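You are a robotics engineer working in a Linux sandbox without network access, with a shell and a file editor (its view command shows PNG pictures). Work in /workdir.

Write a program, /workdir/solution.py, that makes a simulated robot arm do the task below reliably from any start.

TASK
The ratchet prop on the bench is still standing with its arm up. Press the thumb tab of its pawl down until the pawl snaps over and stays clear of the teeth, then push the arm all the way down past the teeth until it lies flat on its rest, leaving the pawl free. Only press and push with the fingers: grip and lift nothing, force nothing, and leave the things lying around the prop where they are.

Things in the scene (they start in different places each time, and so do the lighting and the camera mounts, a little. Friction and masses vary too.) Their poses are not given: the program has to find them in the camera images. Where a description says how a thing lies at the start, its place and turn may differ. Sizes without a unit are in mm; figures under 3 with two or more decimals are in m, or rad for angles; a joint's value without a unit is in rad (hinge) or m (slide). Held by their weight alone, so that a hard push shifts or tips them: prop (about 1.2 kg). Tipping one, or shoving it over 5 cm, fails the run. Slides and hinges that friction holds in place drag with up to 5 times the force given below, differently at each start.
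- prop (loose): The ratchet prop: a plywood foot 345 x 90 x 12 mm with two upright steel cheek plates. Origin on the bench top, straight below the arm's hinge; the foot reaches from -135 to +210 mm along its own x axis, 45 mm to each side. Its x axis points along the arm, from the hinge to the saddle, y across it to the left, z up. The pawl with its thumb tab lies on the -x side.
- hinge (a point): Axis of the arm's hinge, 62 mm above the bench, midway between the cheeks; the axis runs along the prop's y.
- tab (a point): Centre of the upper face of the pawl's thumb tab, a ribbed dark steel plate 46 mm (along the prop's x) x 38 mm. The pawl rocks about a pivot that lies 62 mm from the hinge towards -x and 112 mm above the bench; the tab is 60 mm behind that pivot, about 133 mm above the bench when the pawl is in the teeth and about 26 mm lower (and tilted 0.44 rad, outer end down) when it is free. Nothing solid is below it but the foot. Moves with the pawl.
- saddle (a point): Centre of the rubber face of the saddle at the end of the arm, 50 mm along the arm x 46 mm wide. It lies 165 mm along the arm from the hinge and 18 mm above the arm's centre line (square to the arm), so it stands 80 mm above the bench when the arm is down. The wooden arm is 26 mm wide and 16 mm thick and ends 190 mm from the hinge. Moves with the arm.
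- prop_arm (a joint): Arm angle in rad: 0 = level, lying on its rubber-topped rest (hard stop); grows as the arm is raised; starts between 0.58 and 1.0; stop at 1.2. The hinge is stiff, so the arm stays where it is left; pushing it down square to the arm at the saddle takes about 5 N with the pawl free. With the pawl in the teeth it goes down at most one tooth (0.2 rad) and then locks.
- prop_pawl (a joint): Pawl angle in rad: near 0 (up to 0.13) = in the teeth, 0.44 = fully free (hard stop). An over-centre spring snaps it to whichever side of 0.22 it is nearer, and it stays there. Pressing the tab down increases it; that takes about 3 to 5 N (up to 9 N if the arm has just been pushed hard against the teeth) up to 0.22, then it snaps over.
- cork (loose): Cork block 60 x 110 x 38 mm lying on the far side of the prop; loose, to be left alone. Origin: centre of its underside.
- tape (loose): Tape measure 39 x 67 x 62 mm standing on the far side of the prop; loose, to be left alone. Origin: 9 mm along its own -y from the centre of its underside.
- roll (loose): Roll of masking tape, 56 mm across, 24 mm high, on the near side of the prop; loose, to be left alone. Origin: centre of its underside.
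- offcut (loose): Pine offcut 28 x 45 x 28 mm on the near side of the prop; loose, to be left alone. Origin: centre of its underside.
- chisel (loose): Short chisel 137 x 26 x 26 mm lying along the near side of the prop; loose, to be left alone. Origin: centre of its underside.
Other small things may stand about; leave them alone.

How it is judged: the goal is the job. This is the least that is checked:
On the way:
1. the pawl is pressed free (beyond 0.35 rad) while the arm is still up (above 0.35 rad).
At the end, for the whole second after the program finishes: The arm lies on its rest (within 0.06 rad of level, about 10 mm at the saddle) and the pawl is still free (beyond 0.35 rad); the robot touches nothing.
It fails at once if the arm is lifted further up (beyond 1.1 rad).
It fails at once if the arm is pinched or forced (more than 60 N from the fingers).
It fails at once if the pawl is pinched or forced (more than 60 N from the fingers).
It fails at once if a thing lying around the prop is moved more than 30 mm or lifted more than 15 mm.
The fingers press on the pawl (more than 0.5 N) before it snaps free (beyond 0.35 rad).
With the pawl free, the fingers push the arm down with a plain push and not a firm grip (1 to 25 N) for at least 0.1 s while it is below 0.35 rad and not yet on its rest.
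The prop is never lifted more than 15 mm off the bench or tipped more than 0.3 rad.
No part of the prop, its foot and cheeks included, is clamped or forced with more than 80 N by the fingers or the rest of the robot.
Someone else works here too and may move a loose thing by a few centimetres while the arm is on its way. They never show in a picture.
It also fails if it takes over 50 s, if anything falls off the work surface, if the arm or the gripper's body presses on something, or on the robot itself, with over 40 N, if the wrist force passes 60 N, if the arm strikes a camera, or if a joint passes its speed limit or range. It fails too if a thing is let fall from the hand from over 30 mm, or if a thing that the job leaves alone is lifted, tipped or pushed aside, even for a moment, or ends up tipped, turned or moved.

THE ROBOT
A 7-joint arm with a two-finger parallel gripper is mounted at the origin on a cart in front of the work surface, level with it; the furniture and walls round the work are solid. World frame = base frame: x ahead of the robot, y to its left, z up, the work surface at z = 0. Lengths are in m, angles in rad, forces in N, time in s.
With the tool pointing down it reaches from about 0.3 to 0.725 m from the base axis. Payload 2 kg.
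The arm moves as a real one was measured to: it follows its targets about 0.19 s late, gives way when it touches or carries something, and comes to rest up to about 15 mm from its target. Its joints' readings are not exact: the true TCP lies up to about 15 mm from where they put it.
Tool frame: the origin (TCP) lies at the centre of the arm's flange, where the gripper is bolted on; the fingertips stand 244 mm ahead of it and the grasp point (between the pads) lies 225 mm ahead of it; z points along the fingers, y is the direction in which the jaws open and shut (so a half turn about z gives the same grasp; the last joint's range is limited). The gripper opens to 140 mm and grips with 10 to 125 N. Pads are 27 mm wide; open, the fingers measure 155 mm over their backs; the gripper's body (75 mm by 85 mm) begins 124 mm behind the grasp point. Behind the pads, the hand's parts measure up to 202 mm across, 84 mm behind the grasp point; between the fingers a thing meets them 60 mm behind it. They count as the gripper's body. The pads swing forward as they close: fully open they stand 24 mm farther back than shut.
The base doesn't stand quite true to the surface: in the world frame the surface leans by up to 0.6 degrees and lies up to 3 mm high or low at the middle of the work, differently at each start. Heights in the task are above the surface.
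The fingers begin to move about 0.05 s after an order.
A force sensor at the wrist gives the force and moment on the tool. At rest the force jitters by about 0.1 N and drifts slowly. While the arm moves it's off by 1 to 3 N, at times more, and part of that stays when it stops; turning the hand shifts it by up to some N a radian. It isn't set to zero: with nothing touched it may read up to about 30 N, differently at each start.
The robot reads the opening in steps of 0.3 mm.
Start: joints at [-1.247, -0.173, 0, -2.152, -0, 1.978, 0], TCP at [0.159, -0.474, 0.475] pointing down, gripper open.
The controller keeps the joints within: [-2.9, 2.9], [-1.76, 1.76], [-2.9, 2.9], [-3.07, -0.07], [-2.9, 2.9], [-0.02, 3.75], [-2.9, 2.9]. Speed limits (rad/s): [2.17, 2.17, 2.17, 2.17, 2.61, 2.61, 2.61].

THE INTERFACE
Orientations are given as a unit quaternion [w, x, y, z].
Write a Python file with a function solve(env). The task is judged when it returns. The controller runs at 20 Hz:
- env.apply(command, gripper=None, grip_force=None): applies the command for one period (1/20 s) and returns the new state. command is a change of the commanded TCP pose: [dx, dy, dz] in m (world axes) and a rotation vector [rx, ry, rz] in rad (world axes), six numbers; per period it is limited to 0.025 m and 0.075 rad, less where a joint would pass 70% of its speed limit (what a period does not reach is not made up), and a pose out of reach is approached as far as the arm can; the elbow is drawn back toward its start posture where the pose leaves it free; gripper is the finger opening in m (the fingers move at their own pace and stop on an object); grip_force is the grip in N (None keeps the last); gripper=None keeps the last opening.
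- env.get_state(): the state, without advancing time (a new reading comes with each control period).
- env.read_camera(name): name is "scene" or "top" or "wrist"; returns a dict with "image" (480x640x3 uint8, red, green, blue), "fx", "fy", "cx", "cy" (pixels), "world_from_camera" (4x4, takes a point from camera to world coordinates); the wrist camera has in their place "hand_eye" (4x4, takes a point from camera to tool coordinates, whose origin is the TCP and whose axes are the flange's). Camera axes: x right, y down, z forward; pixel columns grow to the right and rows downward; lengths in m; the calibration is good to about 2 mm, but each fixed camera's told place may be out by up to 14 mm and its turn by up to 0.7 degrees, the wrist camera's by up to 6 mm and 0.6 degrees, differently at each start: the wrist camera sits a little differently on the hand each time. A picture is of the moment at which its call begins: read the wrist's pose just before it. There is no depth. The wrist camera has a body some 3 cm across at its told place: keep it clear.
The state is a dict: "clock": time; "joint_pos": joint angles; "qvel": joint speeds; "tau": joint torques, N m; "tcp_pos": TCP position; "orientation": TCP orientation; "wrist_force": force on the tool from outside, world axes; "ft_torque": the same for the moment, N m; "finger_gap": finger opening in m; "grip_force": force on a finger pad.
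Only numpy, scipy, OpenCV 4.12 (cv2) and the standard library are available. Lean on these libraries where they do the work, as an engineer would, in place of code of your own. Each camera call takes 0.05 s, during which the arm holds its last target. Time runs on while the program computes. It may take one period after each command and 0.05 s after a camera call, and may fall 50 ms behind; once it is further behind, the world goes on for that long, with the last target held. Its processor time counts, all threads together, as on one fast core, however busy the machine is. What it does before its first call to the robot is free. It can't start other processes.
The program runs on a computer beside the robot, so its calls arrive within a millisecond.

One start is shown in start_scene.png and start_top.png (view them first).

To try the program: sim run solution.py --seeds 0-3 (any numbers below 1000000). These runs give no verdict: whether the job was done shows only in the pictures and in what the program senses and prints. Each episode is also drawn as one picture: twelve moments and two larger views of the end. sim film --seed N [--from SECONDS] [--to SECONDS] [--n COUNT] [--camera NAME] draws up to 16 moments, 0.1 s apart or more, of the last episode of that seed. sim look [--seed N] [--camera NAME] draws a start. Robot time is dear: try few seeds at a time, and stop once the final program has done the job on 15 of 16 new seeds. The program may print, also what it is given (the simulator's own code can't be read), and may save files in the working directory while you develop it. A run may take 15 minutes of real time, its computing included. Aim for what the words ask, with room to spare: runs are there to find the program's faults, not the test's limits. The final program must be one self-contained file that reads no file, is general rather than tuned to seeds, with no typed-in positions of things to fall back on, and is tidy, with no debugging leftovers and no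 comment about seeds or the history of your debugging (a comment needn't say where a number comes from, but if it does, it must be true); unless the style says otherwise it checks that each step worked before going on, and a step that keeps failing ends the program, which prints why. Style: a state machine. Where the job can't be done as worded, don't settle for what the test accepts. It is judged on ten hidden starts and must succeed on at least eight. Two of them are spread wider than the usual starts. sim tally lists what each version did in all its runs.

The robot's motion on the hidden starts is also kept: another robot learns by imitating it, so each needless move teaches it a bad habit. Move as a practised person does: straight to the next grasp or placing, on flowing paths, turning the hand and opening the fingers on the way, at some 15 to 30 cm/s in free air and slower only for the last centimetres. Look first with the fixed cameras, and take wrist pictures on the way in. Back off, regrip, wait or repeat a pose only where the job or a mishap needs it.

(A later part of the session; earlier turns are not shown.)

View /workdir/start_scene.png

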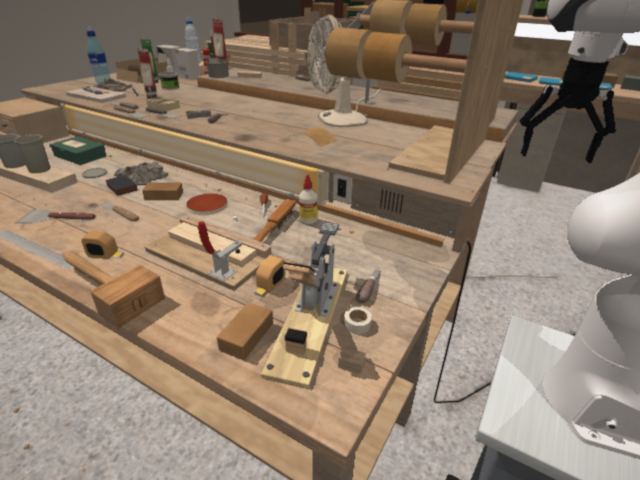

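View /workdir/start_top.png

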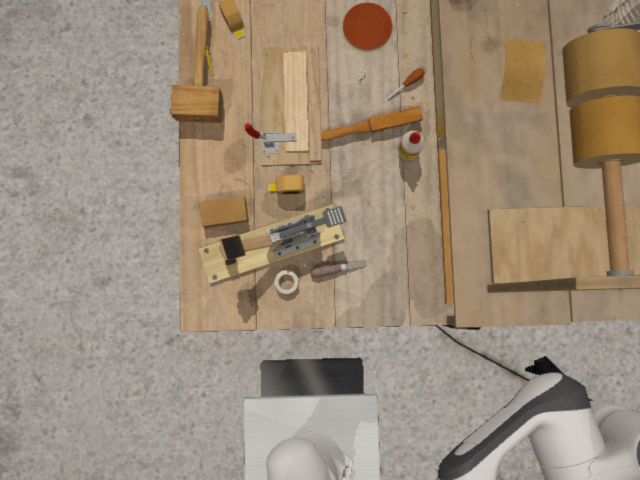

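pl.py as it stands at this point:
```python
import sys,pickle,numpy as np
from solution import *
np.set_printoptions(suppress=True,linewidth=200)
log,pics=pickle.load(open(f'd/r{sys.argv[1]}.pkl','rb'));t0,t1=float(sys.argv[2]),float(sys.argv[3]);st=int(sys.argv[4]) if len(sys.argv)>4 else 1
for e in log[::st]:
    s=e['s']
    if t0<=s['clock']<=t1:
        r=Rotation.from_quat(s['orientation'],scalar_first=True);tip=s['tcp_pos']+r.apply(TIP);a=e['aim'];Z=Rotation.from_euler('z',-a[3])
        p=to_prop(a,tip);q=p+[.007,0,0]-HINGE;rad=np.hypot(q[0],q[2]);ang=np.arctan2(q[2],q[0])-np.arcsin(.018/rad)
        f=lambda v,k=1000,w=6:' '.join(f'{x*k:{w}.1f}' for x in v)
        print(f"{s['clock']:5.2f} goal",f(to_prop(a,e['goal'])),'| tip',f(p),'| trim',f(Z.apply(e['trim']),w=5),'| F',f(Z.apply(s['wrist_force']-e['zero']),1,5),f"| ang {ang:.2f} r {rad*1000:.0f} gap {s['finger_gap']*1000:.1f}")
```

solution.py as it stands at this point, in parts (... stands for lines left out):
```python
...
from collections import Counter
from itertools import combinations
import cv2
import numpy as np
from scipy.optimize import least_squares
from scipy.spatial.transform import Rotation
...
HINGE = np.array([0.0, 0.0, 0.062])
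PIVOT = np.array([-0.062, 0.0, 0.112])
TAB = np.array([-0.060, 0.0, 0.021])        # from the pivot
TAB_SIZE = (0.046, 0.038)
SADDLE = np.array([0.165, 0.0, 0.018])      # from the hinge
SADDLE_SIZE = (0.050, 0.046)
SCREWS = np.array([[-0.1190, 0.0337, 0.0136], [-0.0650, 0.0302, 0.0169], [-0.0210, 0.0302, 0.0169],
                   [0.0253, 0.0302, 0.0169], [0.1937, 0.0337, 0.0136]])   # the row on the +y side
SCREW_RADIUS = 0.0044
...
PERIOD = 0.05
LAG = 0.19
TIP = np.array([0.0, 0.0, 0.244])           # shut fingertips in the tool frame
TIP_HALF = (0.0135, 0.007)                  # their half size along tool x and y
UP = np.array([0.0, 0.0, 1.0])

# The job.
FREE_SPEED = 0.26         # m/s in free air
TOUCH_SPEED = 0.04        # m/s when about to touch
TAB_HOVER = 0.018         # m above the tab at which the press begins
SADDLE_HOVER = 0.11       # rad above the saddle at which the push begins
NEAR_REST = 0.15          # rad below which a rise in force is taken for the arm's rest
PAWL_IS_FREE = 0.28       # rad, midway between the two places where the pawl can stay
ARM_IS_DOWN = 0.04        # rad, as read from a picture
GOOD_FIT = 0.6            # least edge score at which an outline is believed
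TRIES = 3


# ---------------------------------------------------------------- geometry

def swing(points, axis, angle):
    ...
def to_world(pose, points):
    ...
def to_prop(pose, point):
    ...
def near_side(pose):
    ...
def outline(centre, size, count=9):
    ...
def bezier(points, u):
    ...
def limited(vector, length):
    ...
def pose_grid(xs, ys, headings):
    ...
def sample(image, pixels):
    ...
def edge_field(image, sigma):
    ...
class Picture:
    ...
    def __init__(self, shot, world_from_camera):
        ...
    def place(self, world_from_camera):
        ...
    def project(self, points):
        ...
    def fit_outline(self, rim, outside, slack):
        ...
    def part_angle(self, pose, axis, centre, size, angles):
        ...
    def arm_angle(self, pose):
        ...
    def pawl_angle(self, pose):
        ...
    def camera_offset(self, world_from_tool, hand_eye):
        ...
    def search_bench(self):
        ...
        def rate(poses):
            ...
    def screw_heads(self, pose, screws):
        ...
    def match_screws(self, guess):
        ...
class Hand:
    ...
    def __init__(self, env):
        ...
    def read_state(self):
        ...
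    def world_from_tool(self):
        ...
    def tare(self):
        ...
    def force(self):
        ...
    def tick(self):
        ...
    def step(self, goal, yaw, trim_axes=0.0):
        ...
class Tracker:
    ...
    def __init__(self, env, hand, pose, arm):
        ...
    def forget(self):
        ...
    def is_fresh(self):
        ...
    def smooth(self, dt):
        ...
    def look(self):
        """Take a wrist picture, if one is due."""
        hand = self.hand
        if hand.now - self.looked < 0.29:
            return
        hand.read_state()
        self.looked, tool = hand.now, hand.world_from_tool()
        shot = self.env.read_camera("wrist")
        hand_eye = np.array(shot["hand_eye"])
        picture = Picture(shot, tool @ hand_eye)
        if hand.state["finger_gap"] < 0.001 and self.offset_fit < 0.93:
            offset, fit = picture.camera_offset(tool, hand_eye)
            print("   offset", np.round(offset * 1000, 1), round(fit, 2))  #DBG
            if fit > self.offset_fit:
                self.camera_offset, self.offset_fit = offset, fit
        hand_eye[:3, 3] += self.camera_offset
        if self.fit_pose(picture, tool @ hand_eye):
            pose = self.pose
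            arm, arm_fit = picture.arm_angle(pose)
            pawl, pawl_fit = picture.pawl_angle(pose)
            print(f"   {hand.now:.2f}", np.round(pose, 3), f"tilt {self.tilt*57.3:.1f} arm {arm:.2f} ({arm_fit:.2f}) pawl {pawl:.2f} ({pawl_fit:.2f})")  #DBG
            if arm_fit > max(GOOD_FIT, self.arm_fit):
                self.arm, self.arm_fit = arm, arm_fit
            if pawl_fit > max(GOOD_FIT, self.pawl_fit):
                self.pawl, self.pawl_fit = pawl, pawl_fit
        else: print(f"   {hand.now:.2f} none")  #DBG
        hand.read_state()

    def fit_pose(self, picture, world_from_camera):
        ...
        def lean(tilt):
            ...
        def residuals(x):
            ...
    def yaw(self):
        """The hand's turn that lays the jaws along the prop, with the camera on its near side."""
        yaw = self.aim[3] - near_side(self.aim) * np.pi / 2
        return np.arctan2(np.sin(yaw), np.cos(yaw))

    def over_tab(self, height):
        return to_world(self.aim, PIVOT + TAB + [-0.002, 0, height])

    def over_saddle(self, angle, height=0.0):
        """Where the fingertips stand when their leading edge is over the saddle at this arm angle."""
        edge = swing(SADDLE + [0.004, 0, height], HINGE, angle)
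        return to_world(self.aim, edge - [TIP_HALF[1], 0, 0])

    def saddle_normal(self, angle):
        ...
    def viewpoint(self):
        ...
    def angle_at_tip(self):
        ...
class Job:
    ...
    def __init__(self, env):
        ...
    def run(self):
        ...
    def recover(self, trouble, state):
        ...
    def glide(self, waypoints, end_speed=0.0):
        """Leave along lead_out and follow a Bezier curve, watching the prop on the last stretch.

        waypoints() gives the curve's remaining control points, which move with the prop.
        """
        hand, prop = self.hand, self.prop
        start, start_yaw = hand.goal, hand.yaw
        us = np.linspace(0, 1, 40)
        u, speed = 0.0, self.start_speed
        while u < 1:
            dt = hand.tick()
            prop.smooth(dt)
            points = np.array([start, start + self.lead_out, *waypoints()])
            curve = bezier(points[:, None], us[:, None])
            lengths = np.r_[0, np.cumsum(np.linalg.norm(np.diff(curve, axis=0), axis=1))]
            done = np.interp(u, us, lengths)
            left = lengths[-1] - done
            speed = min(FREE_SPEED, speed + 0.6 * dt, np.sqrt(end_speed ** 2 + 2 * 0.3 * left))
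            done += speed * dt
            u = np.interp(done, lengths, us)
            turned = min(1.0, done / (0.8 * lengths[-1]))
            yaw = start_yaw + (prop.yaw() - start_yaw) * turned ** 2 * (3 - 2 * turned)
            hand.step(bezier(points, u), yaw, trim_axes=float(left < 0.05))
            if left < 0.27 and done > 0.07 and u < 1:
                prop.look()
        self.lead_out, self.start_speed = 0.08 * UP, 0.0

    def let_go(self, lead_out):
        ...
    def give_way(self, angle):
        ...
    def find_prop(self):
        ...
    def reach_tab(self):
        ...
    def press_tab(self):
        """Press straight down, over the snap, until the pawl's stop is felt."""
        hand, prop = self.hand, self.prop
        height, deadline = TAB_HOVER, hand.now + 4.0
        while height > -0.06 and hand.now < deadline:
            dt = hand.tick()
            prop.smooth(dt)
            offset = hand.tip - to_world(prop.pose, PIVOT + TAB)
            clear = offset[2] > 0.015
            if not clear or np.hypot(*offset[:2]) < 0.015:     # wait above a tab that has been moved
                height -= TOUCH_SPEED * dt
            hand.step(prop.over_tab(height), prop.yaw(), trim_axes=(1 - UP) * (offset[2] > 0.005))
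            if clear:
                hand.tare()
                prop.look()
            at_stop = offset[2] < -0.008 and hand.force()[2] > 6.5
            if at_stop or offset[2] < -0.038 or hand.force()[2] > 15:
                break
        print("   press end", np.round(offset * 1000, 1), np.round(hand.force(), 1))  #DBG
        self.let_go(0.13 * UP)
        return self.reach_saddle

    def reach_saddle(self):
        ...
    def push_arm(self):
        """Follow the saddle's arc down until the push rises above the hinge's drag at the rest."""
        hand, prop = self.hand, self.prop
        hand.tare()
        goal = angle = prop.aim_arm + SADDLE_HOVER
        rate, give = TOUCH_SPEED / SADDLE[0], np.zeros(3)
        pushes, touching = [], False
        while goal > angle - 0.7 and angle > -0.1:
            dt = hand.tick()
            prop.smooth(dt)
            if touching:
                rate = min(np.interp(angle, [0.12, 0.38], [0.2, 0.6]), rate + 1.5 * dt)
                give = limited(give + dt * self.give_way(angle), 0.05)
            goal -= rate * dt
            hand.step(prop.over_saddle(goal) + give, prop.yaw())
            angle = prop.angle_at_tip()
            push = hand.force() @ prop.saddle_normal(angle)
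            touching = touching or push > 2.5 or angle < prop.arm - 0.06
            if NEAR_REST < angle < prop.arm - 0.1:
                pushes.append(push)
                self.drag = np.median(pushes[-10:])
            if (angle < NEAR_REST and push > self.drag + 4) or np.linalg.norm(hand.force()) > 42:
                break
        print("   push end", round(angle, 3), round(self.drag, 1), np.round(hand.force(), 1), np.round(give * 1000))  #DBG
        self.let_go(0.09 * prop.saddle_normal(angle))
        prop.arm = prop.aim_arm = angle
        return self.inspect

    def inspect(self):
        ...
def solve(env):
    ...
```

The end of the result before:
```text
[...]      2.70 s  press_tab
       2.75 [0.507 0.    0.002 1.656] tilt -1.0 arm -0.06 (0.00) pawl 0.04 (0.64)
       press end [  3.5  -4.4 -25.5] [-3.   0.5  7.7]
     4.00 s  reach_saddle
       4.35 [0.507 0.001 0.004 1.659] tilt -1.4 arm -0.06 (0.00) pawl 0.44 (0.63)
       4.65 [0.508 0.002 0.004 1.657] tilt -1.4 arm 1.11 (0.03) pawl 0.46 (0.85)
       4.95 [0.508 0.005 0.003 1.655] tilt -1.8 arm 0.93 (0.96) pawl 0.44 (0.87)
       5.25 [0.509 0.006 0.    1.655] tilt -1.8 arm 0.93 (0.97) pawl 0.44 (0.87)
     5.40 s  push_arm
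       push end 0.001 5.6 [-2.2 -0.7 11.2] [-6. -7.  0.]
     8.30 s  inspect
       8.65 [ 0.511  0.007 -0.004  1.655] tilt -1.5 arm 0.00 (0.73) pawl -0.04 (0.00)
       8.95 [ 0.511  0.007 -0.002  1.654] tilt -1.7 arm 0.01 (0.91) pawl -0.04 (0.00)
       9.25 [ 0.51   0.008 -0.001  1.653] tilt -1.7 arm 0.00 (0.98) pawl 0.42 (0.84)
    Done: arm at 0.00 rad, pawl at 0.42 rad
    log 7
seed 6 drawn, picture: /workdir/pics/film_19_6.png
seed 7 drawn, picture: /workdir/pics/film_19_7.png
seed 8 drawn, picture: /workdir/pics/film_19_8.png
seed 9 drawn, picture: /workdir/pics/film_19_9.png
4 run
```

```bash
cd /workdir; cat > cmp.py <<'E'
import pickle,sys,cv2,numpy as np
ims=[]
for k in sys.argv[1:]:
    log,pics=pickle.load(open(f'd/r{k}.pkl','rb'));a,b=pics[0][2]['image'],pics[-1][2]['image']
    ims.append(cv2.resize(np.dstack([a[...,0],b[...,0],b[...,0]])[210:410,200:400],None,fx=2.5,fy=2.5,interpolation=cv2.INTER_CUBIC))
while len(ims)%4: ims.append(ims[0]*0)
cv2.imwrite('s.png',np.vstack([np.hstack(ims[i:i+4]) for i in range(0,len(ims),4)]))
E
python3 cmp.py 4 5 6 7; python3 pl.py 4 2.4 9.6 2
```

View /workdir/s.png

```text
 2.45 goal -124.2    0.3  158.2 | tip -126.9   12.2  180.0 | trim  -1.5  -3.7  -4.5 | F  -0.6   2.2   0.3 | ang 2.26 r 168 gap 0.0
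 2.55 goal -124.0    0.0  151.3 | tip -124.3    6.2  165.4 | trim  -2.8  -4.5  -5.3 | F  -0.7   1.1   0.9 | ang 2.30 r 156 gap 0.0
 2.70 goal -124.0   -0.0  149.0 | tip -124.2    1.8  149.1 | trim  -4.2  -4.5  -3.7 | F   0.3   1.6  -0.8 | ang 2.38 r 146 gap 0.0
 2.80 goal -124.0    0.0  145.0 | tip -125.0    1.3  144.0 | trim  -4.7  -4.5  -3.7 | F  -0.7   0.5  -0.9 | ang 2.41 r 144 gap 0.0
 2.90 goal -124.0    0.0  141.0 | tip -126.1    0.8  142.5 | trim  -4.8  -4.5  -3.7 | F  -0.4   0.6  -0.5 | ang 2.42 r 144 gap 0.0
 3.00 goal -124.0    0.0  137.0 | tip -126.5   -0.2  141.8 | trim  -4.5  -4.4  -3.7 | F  -0.3   0.3  -0.1 | ang 2.43 r 144 gap 0.0
 3.10 goal -124.0    0.0  133.0 | tip -126.3   -1.4  140.2 | trim  -4.0  -4.2  -3.7 | F   0.5   0.2   0.2 | ang 2.44 r 143 gap 0.0
 3.20 goal -124.0   -0.0  129.0 | tip -125.7   -2.3  137.2 | trim  -3.6  -3.8  -3.7 | F   0.8  -0.1   0.8 | ang 2.45 r 141 gap 0.0
 3.30 goal -124.0   -0.0  125.0 | tip -125.1   -2.5  133.0 | trim  -3.4  -3.5  -3.7 | F  -0.3   0.2  -0.1 | ang 2.47 r 138 gap 0.0
 3.40 goal -124.0   -0.0  121.0 | tip -125.1   -2.4  128.8 | trim  -3.4  -3.5  -3.7 | F  -0.3   1.3   2.6 | ang 2.49 r 136 gap -0.0
 3.50 goal -124.0    0.0  117.0 | tip -125.8   -2.4  126.4 | trim  -3.4  -3.5  -3.7 | F  -0.5   0.6   2.3 | ang 2.51 r 135 gap -0.0
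 3.60 goal -124.0    0.0  113.0 | tip -126.4   -2.4  123.7 | trim  -3.4  -3.5  -3.7 | F  -1.0   0.8   2.1 | ang 2.53 r 134 gap -0.0
 3.70 goal -124.0    0.0  109.0 | tip -126.8   -2.3  119.8 | trim  -3.4  -3.5  -3.7 | F  -0.4   1.0  -0.1 | ang 2.56 r 133 gap -0.0
 3.80 goal -124.0   -0.0  105.0 | tip -126.4   -2.2  114.6 | trim  -3.4  -3.5  -3.7 | F   0.1   0.6   0.1 | ang 2.59 r 131 gap -0.0
 3.90 goal -124.0   -0.0  101.0 | tip -125.4   -1.9  109.1 | trim  -3.4  -3.5  -3.7 | F   0.5   0.6  -0.5 | ang 2.62 r 127 gap -0.0
 4.00 goal -124.0    0.0   97.0 | tip -124.9   -2.2  106.8 | trim  -3.4  -3.5  -3.7 | F   0.2   3.2   8.4 | ang 2.64 r 126 gap -0.0
 4.10 goal -123.4   -0.0  113.5 | tip -124.9   -2.3  106.9 | trim  -3.4  -3.5  -3.7 | F  -0.1   2.6   6.7 | ang 2.63 r 126 gap -0.0
 4.20 goal -120.5   -0.0  135.8 | tip -125.0   -2.6  107.5 | trim  -3.4  -3.5  -3.7 | F  -0.1   0.3  -0.4 | ang 2.63 r 126 gap -0.0
 4.30 goal -113.5   -0.0  160.8 | tip -124.4   -5.2  111.8 | trim  -3.4  -3.5  -3.7 | F   0.3   1.0  -1.3 | ang 2.60 r 127 gap -0.0
 4.45 goal  -95.1   -0.0  194.3 | tip -119.8   -7.8  135.4 | trim  -3.4  -3.4  -3.7 | F   1.6   0.4  -0.8 | ang 2.43 r 135 gap 0.0
 4.55 goal  -76.8   -0.0  212.4 | tip -113.2   -9.5  158.2 | trim  -3.4  -3.4  -3.7 | F  -1.5   1.9  -0.9 | ang 2.28 r 143 gap 0.0
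 4.65 goal  -54.6   -0.0  225.6 | tip -100.4  -10.0  183.6 | trim  -3.4  -3.4  -3.7 | F  -1.8   1.0   1.4 | ang 2.11 r 153 gap 0.0
 4.80 goal  -18.3    0.1  235.0 | tip  -71.2  -10.0  214.2 | trim  -3.4  -3.4  -3.7 | F  -0.1  -0.7   1.9 | ang 1.86 r 165 gap -0.0
 4.90 goal    2.8    0.1  235.2 | tip  -48.1   -9.4  225.3 | trim  -3.4  -3.4  -3.7 | F   0.8   0.4  -0.3 | ang 1.71 r 168 gap -0.0
 5.05 goal   26.3    0.1  231.2 | tip  -12.6   -6.8  231.7 | trim  -3.4  -3.5  -3.7 | F   1.0   0.7   1.1 | ang 1.50 r 170 gap -0.0
 5.15 goal   37.7    0.0  227.6 | tip    5.4   -4.2  231.0 | trim  -0.5  -1.2  -4.6 | F   0.5  -0.3  -0.4 | ang 1.39 r 169 gap -0.0
 5.25 goal   46.2    0.0  224.1 | tip   21.3   -1.2  227.5 | trim   1.0  -0.2  -5.1 | F   0.2   1.1  -1.0 | ang 1.29 r 168 gap -0.0
 5.40 goal   53.5   -0.0  220.8 | tip   39.6    4.0  221.4 | trim   1.8  -0.4  -4.7 | F  -0.3  -0.7  -0.1 | ang 1.18 r 166 gap -0.0
 5.50 goal   57.4   -0.0  219.3 | tip   47.0    5.9  217.9 | trim   1.8  -0.4  -4.7 | F  -0.3  -0.5   1.1 | ang 1.13 r 165 gap -0.0
 5.60 goal   61.2   -0.0  217.7 | tip   52.5    6.6  215.4 | trim   1.8  -0.4  -4.7 | F  -0.8   0.0   0.5 | ang 1.09 r 165 gap -0.0
 5.70 goal   64.9    0.0  216.0 | tip   56.9    6.9  213.7 | trim   1.8  -0.4  -4.7 | F   0.0   0.4   0.5 | ang 1.06 r 165 gap -0.0
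 5.80 goal   68.6    0.0  214.2 | tip   61.0    6.8  212.3 | trim   1.8  -0.4  -4.7 | F  -0.9   0.8   0.4 | ang 1.04 r 165 gap -0.0
 5.90 goal   72.3   -0.0  212.3 | tip   65.0    6.8  210.8 | trim   1.8  -0.4  -4.7 | F  -0.3  -0.2   0.4 | ang 1.01 r 165 gap -0.0
 6.00 goal   76.2    0.2  210.0 | tip   65.7    6.6  210.6 | trim   1.8  -0.4  -4.7 | F  -3.4   1.2   2.7 | ang 1.01 r 165 gap -0.0
 6.10 goal   81.4    0.9  206.3 | tip   65.9    6.6  210.5 | trim   1.8  -0.4  -4.7 | F  -4.7   1.3   4.3 | ang 1.01 r 165 gap -0.0
 6.20 goal   88.1    1.4  201.0 | tip   66.7    6.7  210.2 | trim   1.8  -0.4  -4.7 | F  -5.1   0.9   4.8 | ang 1.00 r 166 gap -0.0
 6.30 goal   94.8    1.8  194.8 | tip   70.5    6.7  208.4 | trim   1.8  -0.4  -4.7 | F  -5.1   0.8   5.6 | ang 0.98 r 166 gap -0.0
 6.40 goal  101.3    2.3  188.2 | tip   77.2    6.5  205.1 | trim   1.8  -0.4  -4.7 | F  -4.6   1.6   5.7 | ang 0.93 r 166 gap -0.0
 6.50 goal  107.5    3.0  181.2 | tip   85.1    6.4  200.2 | trim   1.8  -0.4  -4.7 | F  -4.2   1.2   5.7 | ang 0.87 r 166 gap -0.0
 6.60 goal  113.1    3.5  173.7 | tip   93.4    6.4  194.4 | trim   1.8  -0.4  -4.7 | F  -5.2   0.5   5.7 | ang 0.81 r 166 gap -0.0
 6.70 goal  118.2    4.1  165.8 | tip  101.3    6.4  188.0 | trim   1.8  -0.4  -4.7 | F  -2.9   1.2   5.6 | ang 0.75 r 166 gap -0.0
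 6.80 goal  123.6    4.8  157.6 | tip  108.7    6.4  181.3 | trim   1.8  -0.4  -4.7 | F  -2.6   0.7   7.7 | ang 0.69 r 166 gap -0.0
 6.90 goal  128.9    5.2  149.0 | tip  115.8    6.5  174.1 | trim   1.8  -0.4  -4.7 | F  -3.9   1.1   7.1 | ang 0.63 r 166 gap -0.0
 7.00 goal  133.4    5.8  140.1 | tip  122.7    6.5  166.2 | trim   1.8  -0.4  -4.7 | F  -2.8   2.0   7.4 | ang 0.57 r 166 gap -0.0
 7.10 goal  137.7    6.7  130.9 | tip  129.1    6.6  157.8 | trim   1.8  -0.4  -4.7 | F  -1.5   1.8   7.6 | ang 0.50 r 166 gap -0.0
 7.20 goal  141.6    7.6  121.4 | tip  135.1    6.7  149.0 | trim   1.8  -0.4  -4.7 | F  -1.7   0.2   6.5 | ang 0.44 r 167 gap -0.0
 7.30 goal  144.7    7.8  111.8 | tip  140.5    6.8  139.9 | trim   1.8  -0.4  -4.7 | F  -0.8   0.6   8.7 | ang 0.38 r 167 gap -0.0
 7.40 goal  147.5    8.2  102.4 | tip  145.2    6.9  130.6 | trim   1.8  -0.4  -4.7 | F  -0.1   0.2   8.0 | ang 0.32 r 167 gap -0.0
 7.50 goal  149.6    8.6   94.5 | tip  149.3    7.0  121.0 | trim   1.8  -0.4  -4.7 | F  -1.3   0.3   5.9 | ang 0.25 r 167 gap -0.0
 7.60 goal  150.6    8.8   88.2 | tip  152.7    7.1  111.8 | trim   1.8  -0.4  -4.7 | F  -1.0   0.7   6.1 | ang 0.19 r 167 gap -0.0
 7.70 goal  151.1    9.1   83.2 | tip  155.2    7.2  103.6 | trim   1.8  -0.4  -4.7 | F   0.7   0.1   6.9 | ang 0.14 r 167 gap 0.0
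 7.80 goal  152.0    9.1   79.6 | tip  156.9    7.3   96.8 | trim   1.8  -0.4  -4.7 | F  -0.1   0.4   6.2 | ang 0.10 r 168 gap 0.0
 7.90 goal  152.4    9.2   76.2 | tip  158.0    7.3   91.7 | trim   1.8  -0.4  -4.7 | F  -0.1   0.3   6.3 | ang 0.07 r 168 gap 0.0
 8.00 goal  152.8    9.4   72.8 | tip  158.7    7.3   87.8 | trim   1.8  -0.4  -4.7 | F  -0.1  -0.0   5.7 | ang 0.05 r 168 gap 0.0
 8.10 goal  152.9    9.4   69.4 | tip  159.2    7.4   84.6 | trim   1.8  -0.4  -4.7 | F  -0.5   0.7   6.1 | ang 0.03 r 168 gap 0.0
 8.20 goal  152.9    9.8   66.0 | tip  159.7    7.4   81.6 | trim   1.8  -0.4  -4.7 | F  -0.2   0.4   6.2 | ang 0.01 r 168 gap -0.0
 8.30 goal  153.0    9.9   62.6 | tip  160.0    7.4   78.9 | trim   1.8  -0.4  -4.7 | F  -1.2   3.1  17.0 | ang -0.01 r 168 gap 0.0
 8.40 goal  152.3    9.9   79.1 | tip  160.0    7.3   79.0 | trim   1.8  -0.4  -4.7 | F  -0.7   2.8  12.8 | ang -0.01 r 168 gap 0.0
 8.50 goal  148.6    9.4  101.2 | tip  160.0    7.1   79.4 | trim   1.8  -0.4  -4.7 | F   0.3   2.2   3.4 | ang -0.00 r 168 gap -0.0
 8.60 goal  140.1    8.5  125.8 | tip  158.8    6.1   81.3 | trim   1.8  -0.4  -4.7 | F   0.3   0.9  -1.0 | ang 0.01 r 167 gap -0.0
 8.75 goal  120.3    5.9  159.1 | tip  148.7    3.1  100.9 | trim   1.8  -0.4  -4.7 | F  -0.7   0.6   0.5 | ang 0.13 r 160 gap -0.0
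 8.85 goal  106.3    4.4  175.2 | tip  138.9   -0.3  122.6 | trim   1.8  -0.4  -4.7 | F  -0.2   0.7   0.6 | ang 0.28 r 158 gap -0.0
 8.95 goal   93.0    3.1  187.5 | tip  124.3   -3.3  146.9 | trim   1.8  -0.4  -4.7 | F   0.6   1.8   1.1 | ang 0.46 r 156 gap -0.0
 9.10 goal   75.7    1.6  200.4 | tip  100.5   -6.4  176.5 | trim  -0.2   1.6  -2.4 | F  -0.4   0.2   1.1 | ang 0.70 r 157 gap -0.0
 9.20 goal   67.5    0.8  205.6 | tip   86.2   -6.6  188.3 | trim  -1.4   3.5  -1.3 | F  -1.7  -0.4   2.3 | ang 0.82 r 157 gap -0.0
 9.35 goal   60.0    0.0  210.6 | tip   67.1   -6.7  200.2 | trim  -1.7   5.8  -0.6 | F  -0.9  -0.9  -0.2 | ang 0.96 r 157 gap -0.0
```

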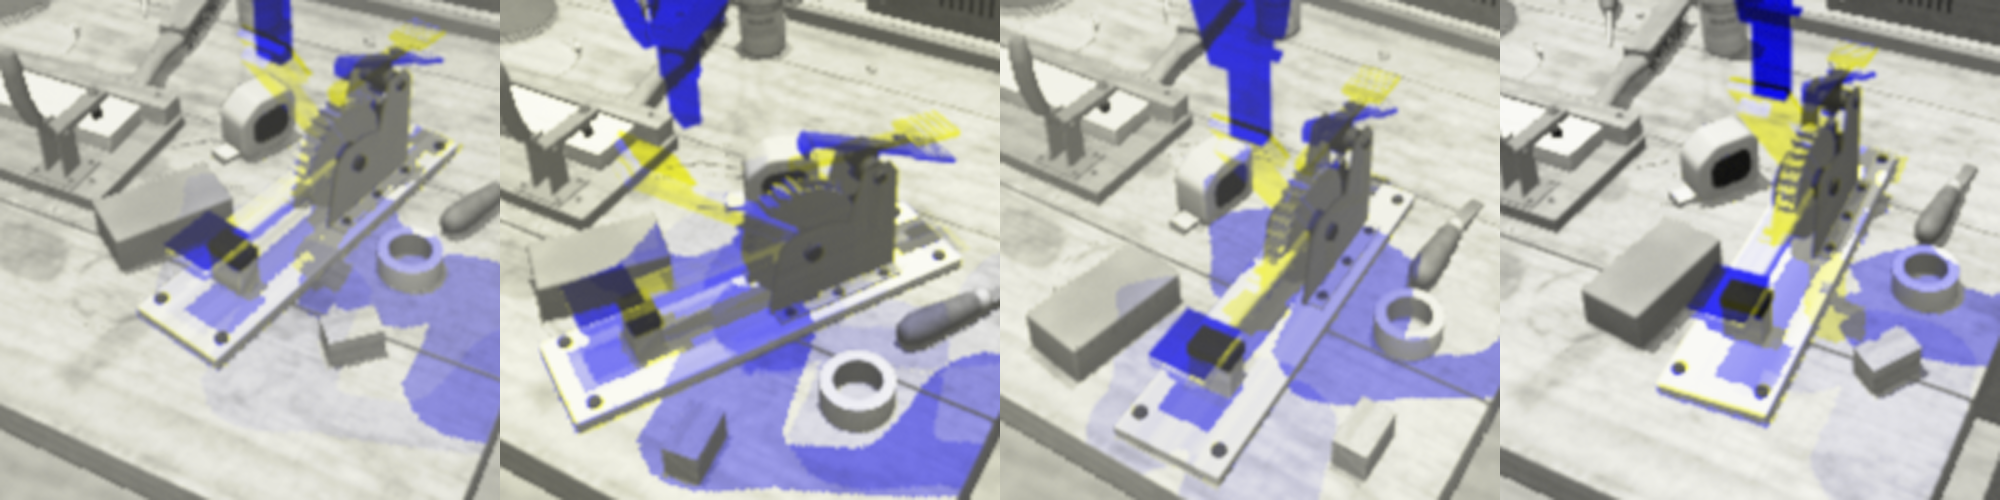

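```bash
cd /workdir; python3 - <<'E'
s=open('solution.py').read()
s=''.join(l for l in s.splitlines(True) if '#DBG' not in l)
def rep(a,b):
    global s
    assert s.count(a)==1,a
    s=s.replace(a,b)
rep("TOUCH_SPEED = 0.04 ","TOUCH_SPEED = 0.05 ")
rep("TAB_HOVER = 0.018","TAB_HOVER = 0.015")
rep("SADDLE_HOVER = 0.11","SADDLE_HOVER = 0.09")
rep("ARM_IS_DOWN = 0.04 ","ARM_IS_DOWN = 0.035")
rep("        height, deadline = TAB_HOVER","        hand.tare()\n        height, deadline = TAB_HOVER")
rep("hand.force()[2] > 6.5","hand.force()[2] > 7.5")
rep("done > 0.07 and u < 1","done > min(0.07, left) and u < 1")
rep('''            pose = self.pose
            arm, arm_fit = picture.arm_angle(pose)
            pawl, pawl_fit = picture.pawl_angle(pose)
''','''            arm, arm_fit = picture.arm_angle(self.pose)
            pawl, pawl_fit = picture.pawl_angle(self.pose)
''')
rep('''    def over_saddle(self, angle, height=0.0):''','''    def over_saddle(self, angle, height=0.0, inward=0.0):''')
rep("SADDLE + [0.004, 0, height]","SADDLE + [0.004 - inward, 0, height]")
rep('''            hand.step(prop.over_saddle(goal) + give, prop.yaw())
''','''            # The harder the hinge holds the hand back, the more the push bears in toward the foot.
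            held_back = max(0.0, (hand.tip - hand.expected) @ prop.saddle_normal(angle))
            hand.step(prop.over_saddle(goal, inward=0.45 * np.sin(angle) * held_back) + give, prop.yaw())
''')
open('solution.py','w').write(s)
E
cat > fault.py <<'E'
import sys,numpy as np
sys.path.insert(0,'/workdir')
import solution,dev
from solution import *
sb=Picture.search_bench
def sb2(s):
    p,a=sb(s); return p+[.03,-.035,0,.15],a
Picture.search_bench=sb2
n={'p':0,'a':0}
f0=Hand.force
def f(s):
    who=sys._getframe(1).f_code.co_name; loc=sys._getframe(1).f_locals
    if who=='press_tab' and n['p']==0 and loc['offset'][2]<.012: n['p']=1; return np.array([0,0,20.])
    if who=='push_arm' and n['a']<2 and loc['angle']<.3: n['a']+=1; return np.array([0,0,50.])
    return f0(s)
Hand.force=f
def solve(env): dev.solve(env)
E
sim run fault.py --seeds 10
```

```text
seed 10: ran (15.25 s)
  peaks (forces smoothed over 0.04 s; joint_speed as a share of its limit): {'wrist_N': 13.75, 'joint_speed': 0.32}
  printed:
     0.05 s  find_prop
     0.05 s  reach_tab
     2.75 s  press_tab
     2.95 s  reach_saddle
             the pawl is still in the teeth
     4.35 s  reach_tab
     5.85 s  press_tab
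     6.75 s  reach_saddle
     8.15 s  push_arm
     9.80 s  inspect
             the arm is not on its rest
    10.85 s  reach_saddle
    11.85 s  push_arm
    12.85 s  inspect
    Done: arm at 0.00 rad, pawl at 0.50 rad
    log 8
seed 10 drawn, picture: /workdir/pics/film_20_10.png
1 run
```

View /workdir/pics/film_20_10.png

```bash
cd /workdir; python3 pl.py 8 1.5 14 3; python3 - <<'E'
import pickle,numpy as np
from scipy.spatial.transform import Rotation as R
for k in range(9):
    log,pics=pickle.load(open(f'd/r{k}.pkl','rb'));P=np.array([e['s']['tcp_pos'] for e in log]);t=np.array([e['s']['clock'] for e in log])
    d=np.hypot(np.maximum(.38-P[:,0],0),np.maximum(P[:,1]+.41,0));v=np.linalg.norm(np.diff(P,axis=0),axis=1)/np.diff(t)
    print(k,'clear to upright',d.min().round(3),'vmax',v.max().round(2),'max gap',np.diff(t).max().round(3))
E
```

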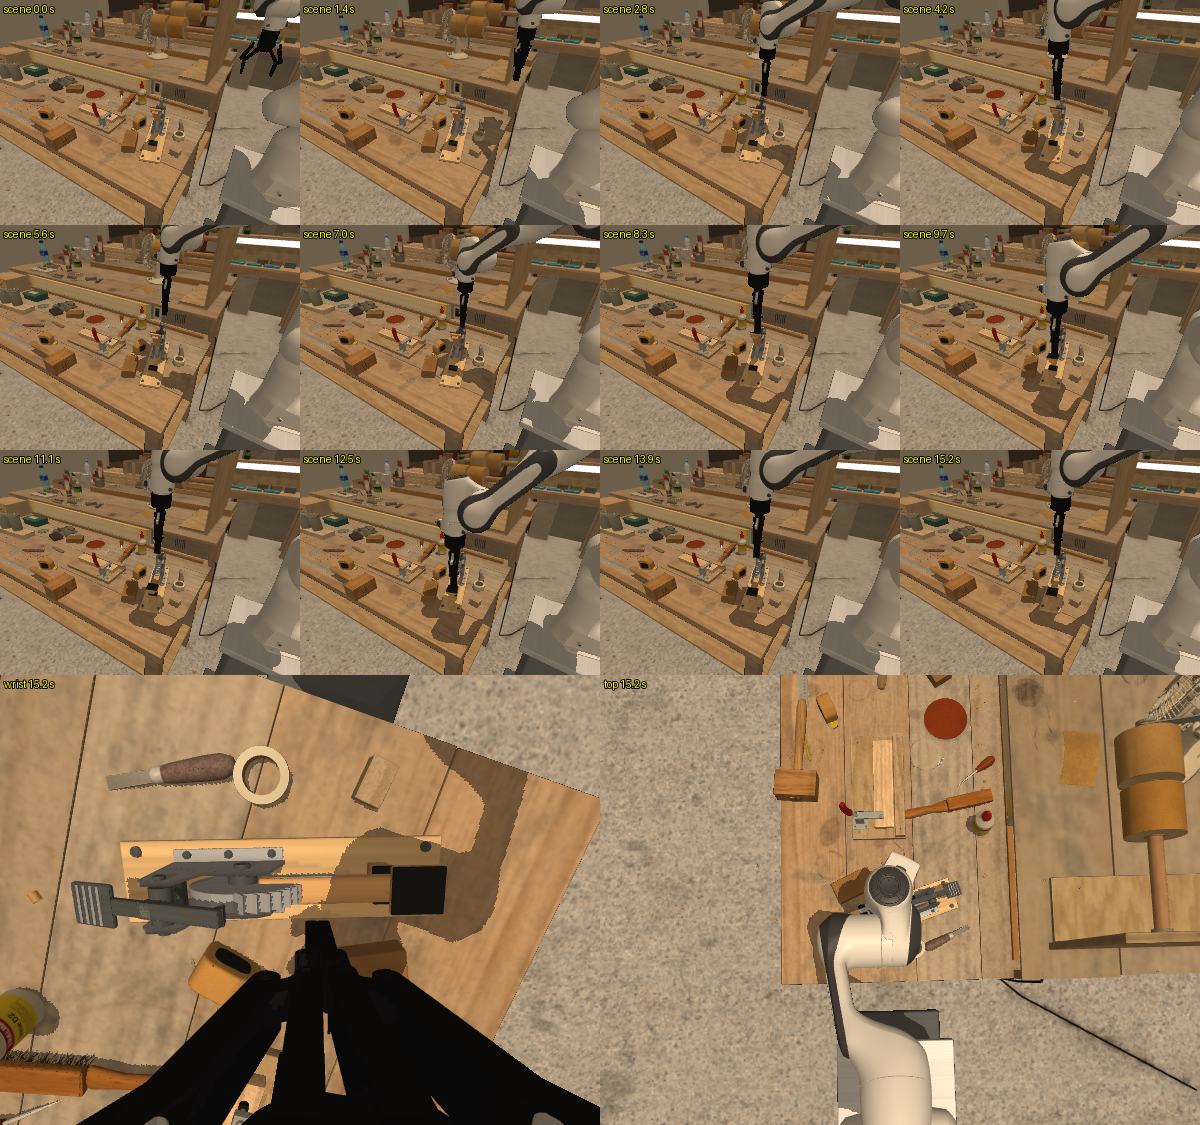

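```text
 1.50 goal  -91.3  215.4  248.4 | tip  -88.4  267.7  249.7 | trim   0.0   0.0   0.0 | F  -1.4   0.1  -0.0 | ang 1.89 r 205 gap 0.0
 1.70 goal  -95.4  163.8  244.1 | tip  -85.4  219.5  249.9 | trim   0.0   0.0   0.0 | F  -1.7   0.1   1.9 | ang 1.88 r 204 gap 0.0
 1.85 goal -100.0  125.4  238.5 | tip  -86.0  182.2  247.9 | trim   0.0   0.0   0.0 | F  -1.2   0.5   0.4 | ang 1.88 r 202 gap 0.0
 2.05 goal -121.4   69.5  225.8 | tip -126.5  107.4  243.9 | trim   0.0   0.0   0.0 | F  -1.0  -1.3   0.7 | ang 2.07 r 218 gap 0.0
 2.25 goal -123.9   26.3  201.8 | tip -124.6   62.9  221.9 | trim   0.0   0.0   0.0 | F  -1.1  -1.7   0.1 | ang 2.11 r 198 gap 0.0
 2.40 goal -124.0    8.5  180.9 | tip -119.9   37.8  205.4 | trim   0.0   0.0   0.0 | F  -0.8  -0.9   0.1 | ang 2.14 r 182 gap 0.0
 2.60 goal -124.0    0.4  156.0 | tip -116.9   14.0  181.1 | trim  -3.6  -1.9  -2.8 | F  -1.3  -1.1   0.4 | ang 2.20 r 162 gap 0.0
 2.75 goal -124.0    0.0  148.0 | tip -119.0    5.0  160.6 | trim  -6.6  -2.2  -4.6 | F  -1.2  -0.7  -2.3 | ang 2.30 r 149 gap 0.0
 2.95 goal -124.0    0.0  138.0 | tip -123.5    3.2  140.7 | trim  -8.6  -2.1  -4.6 | F   0.5   0.6  -0.5 | ang 2.42 r 141 gap 0.0
 3.10 goal -121.9    0.2  165.0 | tip -126.0    2.9  136.0 | trim  -8.7  -2.2  -4.6 | F  -0.2   1.4  -1.0 | ang 2.46 r 140 gap 0.0
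 3.25 goal -108.8    0.3  200.5 | tip -129.5   -3.3  146.7 | trim  -8.7  -2.2  -4.6 | F   0.1   1.3  -1.4 | ang 2.42 r 149 gap 0.0
 3.45 goal  -69.8    0.3  233.1 | tip -121.8   -7.7  186.5 | trim  -8.7  -2.2  -4.6 | F  -2.0  -0.2   0.0 | ang 2.21 r 169 gap 0.0
 3.60 goal  -32.0    0.2  241.6 | tip  -97.5   -9.7  217.0 | trim  -8.7  -2.2  -4.6 | F  -1.3   1.2   0.7 | ang 2.00 r 179 gap 0.0
 3.80 goal   17.2    0.1  237.0 | tip  -49.5  -16.5  239.4 | trim  -8.7  -2.2  -4.6 | F  -2.4   1.0   3.9 | ang 1.71 r 182 gap 0.0
 4.00 goal   51.0    0.1  225.3 | tip    6.8  -12.1  234.3 | trim  -8.7  -2.2  -4.6 | F   2.4  -0.5  -0.4 | ang 1.39 r 173 gap 0.0
 4.15 goal   67.1    0.0  216.6 | tip   34.7   -7.1  225.6 | trim  -6.8  -0.6  -4.9 | F   1.5   0.6   0.6 | ang 1.21 r 169 gap 0.0
 4.35 goal   77.8    0.0  209.3 | tip   57.2   -2.7  212.0 | trim  -2.7   2.0  -4.4 | F   0.5   1.6  -0.5 | ang 1.06 r 163 gap 0.0
 4.50 goal   70.7    0.3  215.4 | tip   67.6    0.0  204.9 | trim  -1.7   2.4  -3.9 | F   0.4   2.1  -0.6 | ang 0.98 r 161 gap 0.0
 4.65 goal   51.8    0.4  227.9 | tip   68.0    1.1  206.8 | trim  -1.7   2.4  -3.9 | F  -0.1   1.2   0.2 | ang 0.98 r 163 gap 0.0
 4.80 goal   19.2    0.4  242.0 | tip   53.3    0.0  215.5 | trim  -1.7   2.4  -3.9 | F   0.6   1.1   0.4 | ang 1.09 r 165 gap 0.0
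 5.00 goal  -32.0    0.5  250.5 | tip   17.5    0.4  236.2 | trim  -1.7   2.4  -3.9 | F   0.5   2.1   1.5 | ang 1.33 r 176 gap 0.0
 5.15 goal  -70.1    0.3  243.6 | tip  -19.1    1.9  247.6 | trim  -1.7   2.4  -3.9 | F   0.2   3.8   1.1 | ang 1.54 r 186 gap 0.0
 5.35 goal -107.8   -0.0  212.8 | tip  -69.0    4.0  240.5 | trim  -1.7   2.4  -3.9 | F  -0.9   0.2   1.2 | ang 1.81 r 189 gap 0.0
 5.55 goal -121.3   -0.0  177.9 | tip -103.8    6.9  208.3 | trim  -1.7   2.4  -3.9 | F  -0.8   1.5  -0.9 | ang 2.05 r 175 gap 0.0
 5.70 goal -123.7   -0.0  158.9 | tip -115.6    4.2  181.2 | trim  -1.5  -1.0  -6.8 | F  -0.8   0.8   0.4 | ang 2.20 r 161 gap 0.0
 5.90 goal -124.0    0.0  145.5 | tip -119.6   -1.7  151.9 | trim  -1.1  -1.8  -5.5 | F   1.9  -0.1  -0.5 | ang 2.34 r 144 gap 0.0
 6.05 goal -124.0   -0.0  138.0 | tip -120.2   -3.0  140.9 | trim  -1.4  -1.1  -5.5 | F   0.7  -0.1   0.7 | ang 2.40 r 138 gap 0.0
 6.20 goal -124.0    0.0  130.5 | tip -120.4   -3.2  135.4 | trim  -2.2   0.0  -5.5 | F  -0.0   0.9   0.7 | ang 2.43 r 135 gap 0.0
 6.35 goal -124.0    0.0  123.0 | tip -121.3   -2.9  131.0 | trim  -2.2   0.0  -5.5 | F   0.8  -0.0   2.3 | ang 2.46 r 133 gap 0.0
 6.50 goal -124.0   -0.0  115.5 | tip -122.3   -2.9  126.5 | trim  -2.2   0.0  -5.5 | F  -0.1   0.2   2.3 | ang 2.50 r 132 gap -0.0
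 6.65 goal -124.0    0.0  108.0 | tip -122.3   -2.0  117.5 | trim  -2.2   0.0  -5.5 | F   0.3   0.2   0.0 | ang 2.55 r 128 gap -0.0
 6.80 goal -123.8   -0.0  110.5 | tip -122.5   -2.2  114.2 | trim  -2.2   0.0  -5.5 | F   1.2   0.9   7.1 | ang 2.57 r 127 gap 0.0
 6.95 goal -119.6   -0.0  141.7 | tip -122.7   -2.5  114.7 | trim  -2.2   0.0  -5.5 | F   0.7   1.1   2.0 | ang 2.57 r 127 gap 0.0
 7.10 goal -104.7   -0.0  177.6 | tip -122.4   -4.8  122.4 | trim  -2.2   0.0  -5.5 | F  -0.2   0.7  -1.9 | ang 2.52 r 130 gap 0.0
 7.30 goal  -68.2    0.3  214.0 | tip -110.4   -6.8  161.2 | trim  -2.2   0.0  -5.5 | F  -2.7   1.1  -0.3 | ang 2.25 r 143 gap 0.0
 7.50 goal  -19.8    0.2  231.5 | tip  -74.1  -10.2  206.4 | trim  -2.2   0.0  -5.5 | F   1.9   0.0   3.6 | ang 1.89 r 159 gap 0.0
 7.65 goal   15.7    0.1  232.3 | tip  -40.4  -13.9  225.4 | trim  -2.2   0.0  -5.5 | F  -1.2  -0.8   2.2 | ang 1.66 r 167 gap 0.0
 7.85 goal   51.7    0.0  223.6 | tip    9.4  -12.8  228.7 | trim  -2.2   0.0  -5.5 | F   0.6  -0.3   2.0 | ang 1.37 r 168 gap 0.0
 8.00 goal   68.6    0.0  215.3 | tip   39.3   -6.4  221.4 | trim   0.2   2.8  -6.0 | F  -0.5   1.5   0.8 | ang 1.18 r 166 gap 0.0
 8.20 goal   79.6    0.0  208.2 | tip   64.5    0.1  209.9 | trim   2.0   4.7  -5.1 | F   1.7   0.2  -0.2 | ang 1.01 r 164 gap 0.0
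 8.35 goal   86.2   -0.0  204.1 | tip   74.6    2.8  202.8 | trim   2.0   4.7  -5.1 | F  -0.1   0.2  -0.3 | ang 0.93 r 163 gap 0.0
 8.50 goal   92.5   -0.0  199.8 | tip   80.8    3.5  198.7 | trim   2.0   4.7  -5.1 | F  -4.3   0.5   2.8 | ang 0.89 r 162 gap -0.0
 8.65 goal   97.7    0.4  193.0 | tip   81.6    3.5  198.5 | trim   2.0   4.7  -5.1 | F  -4.8   1.6   3.9 | ang 0.88 r 163 gap -0.0
 8.80 goal  104.3    1.5  181.6 | tip   84.1    3.5  196.5 | trim   2.0   4.7  -5.1 | F  -4.5   2.5   4.8 | ang 0.86 r 162 gap -0.0
 8.95 goal  112.8    3.3  170.2 | tip   91.7    3.5  190.4 | trim   2.0   4.7  -5.1 | F  -2.1   2.6   6.8 | ang 0.80 r 162 gap -0.0
 9.10 goal  123.3    4.7  158.8 | tip  102.2    3.5  181.0 | trim   2.0   4.7  -5.1 | F  -2.0   1.1   7.4 | ang 0.72 r 161 gap -0.0
 9.25 goal  133.0    4.9  146.6 | tip  112.5    3.5  170.1 | trim   2.0   4.7  -5.1 | F  -2.7  -0.1   6.5 | ang 0.62 r 161 gap -0.0
 9.40 goal  140.1    4.6  133.5 | tip  121.4    3.5  159.0 | trim   2.0   4.7  -5.1 | F  -2.9   0.1   6.0 | ang 0.53 r 161 gap -0.0
 9.55 goal  145.7    4.2  119.8 | tip  129.2    3.5  146.9 | trim   2.0   4.7  -5.1 | F  -1.4  -0.0   5.5 | ang 0.45 r 160 gap -0.0
 9.70 goal  151.2    3.7  105.6 | tip  136.2    3.4  133.5 | trim   2.0   4.7  -5.1 | F  -2.1   0.1   5.8 | ang 0.35 r 160 gap -0.0
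 9.85 goal  151.8    3.4  104.1 | tip  142.2    3.4  118.9 | trim   2.0   4.7  -5.1 | F  -2.6   0.5   5.8 | ang 0.25 r 160 gap -0.0
10.00 goal  140.4    3.2  133.5 | tip  144.7    3.3  110.2 | trim   2.0   4.7  -5.1 | F  -0.6  -1.3   1.7 | ang 0.19 r 159 gap -0.0
10.15 goal  122.0    2.7  167.1 | tip  141.1    3.9  116.3 | trim   2.0   4.7  -5.1 | F   0.4   0.3  -2.0 | ang 0.24 r 158 gap -0.0
10.35 goal   95.7    2.3  197.3 | tip  123.7    3.2  153.0 | trim   2.0   4.6  -5.1 | F  -0.3  -1.2  -2.1 | ang 0.50 r 159 gap -0.0
10.55 goal   73.0    0.9  213.4 | tip   96.9    0.5  190.3 | trim   0.8   4.7  -3.0 | F  -1.8  -0.6   0.4 | ang 0.78 r 165 gap -0.0
10.70 goal   62.9    0.2  219.1 | tip   80.0    0.1  204.8 | trim  -2.0   5.5   0.1 | F   0.2   0.5  -1.1 | ang 0.92 r 167 gap -0.0
10.90 goal   61.3   -0.1  220.1 | tip   62.5    0.3  216.8 | trim  -2.2   5.6   1.0 | F  -0.4   0.1  -0.3 | ang 1.04 r 170 gap -0.0
11.05 goal   73.8   -0.1  215.2 | tip   60.3    0.0  219.0 | trim  -2.2   5.6   1.0 | F  -0.4   0.0  -0.7 | ang 1.06 r 171 gap -0.0
11.20 goal   97.2   -0.1  202.0 | tip   66.1   -0.5  217.7 | trim  -2.2   5.6   1.0 | F  -0.9  -0.3  -0.0 | ang 1.03 r 172 gap -0.0
11.35 goal  123.1   -0.1  178.6 | tip   85.6    2.4  208.8 | trim  -2.2   5.6   1.0 | F  -1.1  -0.1   1.6 | ang 0.90 r 174 gap -0.0
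11.55 goal  143.2   -0.0  147.5 | tip  119.4    3.6  183.6 | trim  -1.6   5.3  -0.1 | F   2.2  -0.8   0.2 | ang 0.66 r 175 gap -0.0
11.75 goal  151.6    0.0  124.6 | tip  141.6    5.3  149.5 | trim  -0.5   4.3  -3.4 | F   1.5   0.1  -1.7 | ang 0.43 r 172 gap -0.0
11.90 goal  153.6   -0.0  117.2 | tip  148.2    6.0  129.2 | trim  -0.6   1.5  -5.4 | F  -0.8   0.6  -0.4 | ang 0.30 r 169 gap -0.0
12.05 goal  156.1   -0.0  109.9 | tip  150.8    5.1  115.4 | trim  -0.6   1.5  -5.4 | F  -0.8  -0.3  -0.9 | ang 0.22 r 167 gap -0.0
12.20 goal  157.7    0.4  102.3 | tip  152.1    4.8  110.8 | trim  -0.6   1.5  -5.4 | F  -2.9   2.2   5.8 | ang 0.19 r 166 gap -0.0
12.35 goal  157.4    2.0   94.8 | tip  152.6    4.9  108.8 | trim  -0.6   1.5  -5.4 | F  -2.7   1.5   6.1 | ang 0.18 r 166 gap -0.0
12.50 goal  157.0    3.6   88.0 | tip  153.8    4.9  103.3 | trim  -0.6   1.5  -5.4 | F  -1.4   2.4   6.8 | ang 0.14 r 166 gap -0.0
12.65 goal  157.2    5.2   82.5 | tip  155.1    5.0   96.5 | trim  -0.6   1.5  -5.4 | F  -1.1   0.7   5.8 | ang 0.10 r 166 gap -0.0
12.80 goal  157.3    5.9   77.5 | tip  156.0    5.0   90.5 | trim  -0.6   1.5  -5.4 | F  -0.8   1.1  10.3 | ang 0.06 r 165 gap -0.0
12.95 goal  155.5    6.0   92.2 | tip  156.0    4.9   90.3 | trim  -0.6   1.5  -5.4 | F  -0.5   3.4  13.8 | ang 0.06 r 165 gap -0.0
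13.10 goal  146.1    5.5  126.3 | tip  155.5    4.4   91.2 | trim  -0.6   1.5  -5.4 | F  -0.3   0.8  -0.3 | ang 0.07 r 165 gap -0.0
13.30 goal  119.6    3.9  167.8 | tip  145.8    2.8  111.7 | trim  -0.6   1.5  -5.4 | F  -1.7  -0.2   0.4 | ang 0.20 r 161 gap -0.0
13.45 goal   98.2    2.5  186.8 | tip  130.1   -0.6  143.8 | trim  -0.6   1.5  -5.4 | F  -1.4  -0.2   1.2 | ang 0.42 r 160 gap -0.0
13.65 goal   74.3    0.9  202.9 | tip   99.3   -3.7  179.8 | trim  -2.8   2.9  -2.8 | F  -1.5   0.1   1.5 | ang 0.72 r 159 gap -0.0
13.80 goal   63.5    0.2  209.1 | tip   79.1   -2.6  193.4 | trim  -4.5   4.7  -0.7 | F  -2.0   0.5  -0.0 | ang 0.88 r 157 gap -0.0
0 clear to upright 0.151 vmax 0.31 max gap 0.1
1 clear to upright 0.147 vmax 0.3 max gap 0.1
2 clear to upright 0.132 vmax 0.3 max gap 0.1
3 clear to upright 0.149 vmax 0.3 max gap 0.1
4 clear to upright 0.149 vmax 0.3 max gap 0.1
5 clear to upright 0.166 vmax 0.3 max gap 0.1
6 clear to upright 0.156 vmax 0.3 max gap 0.1
7 clear to upright 0.146 vmax 0.3 max gap 0.1
8 clear to upright 0.125 vmax 0.31 max gap 0.1
```

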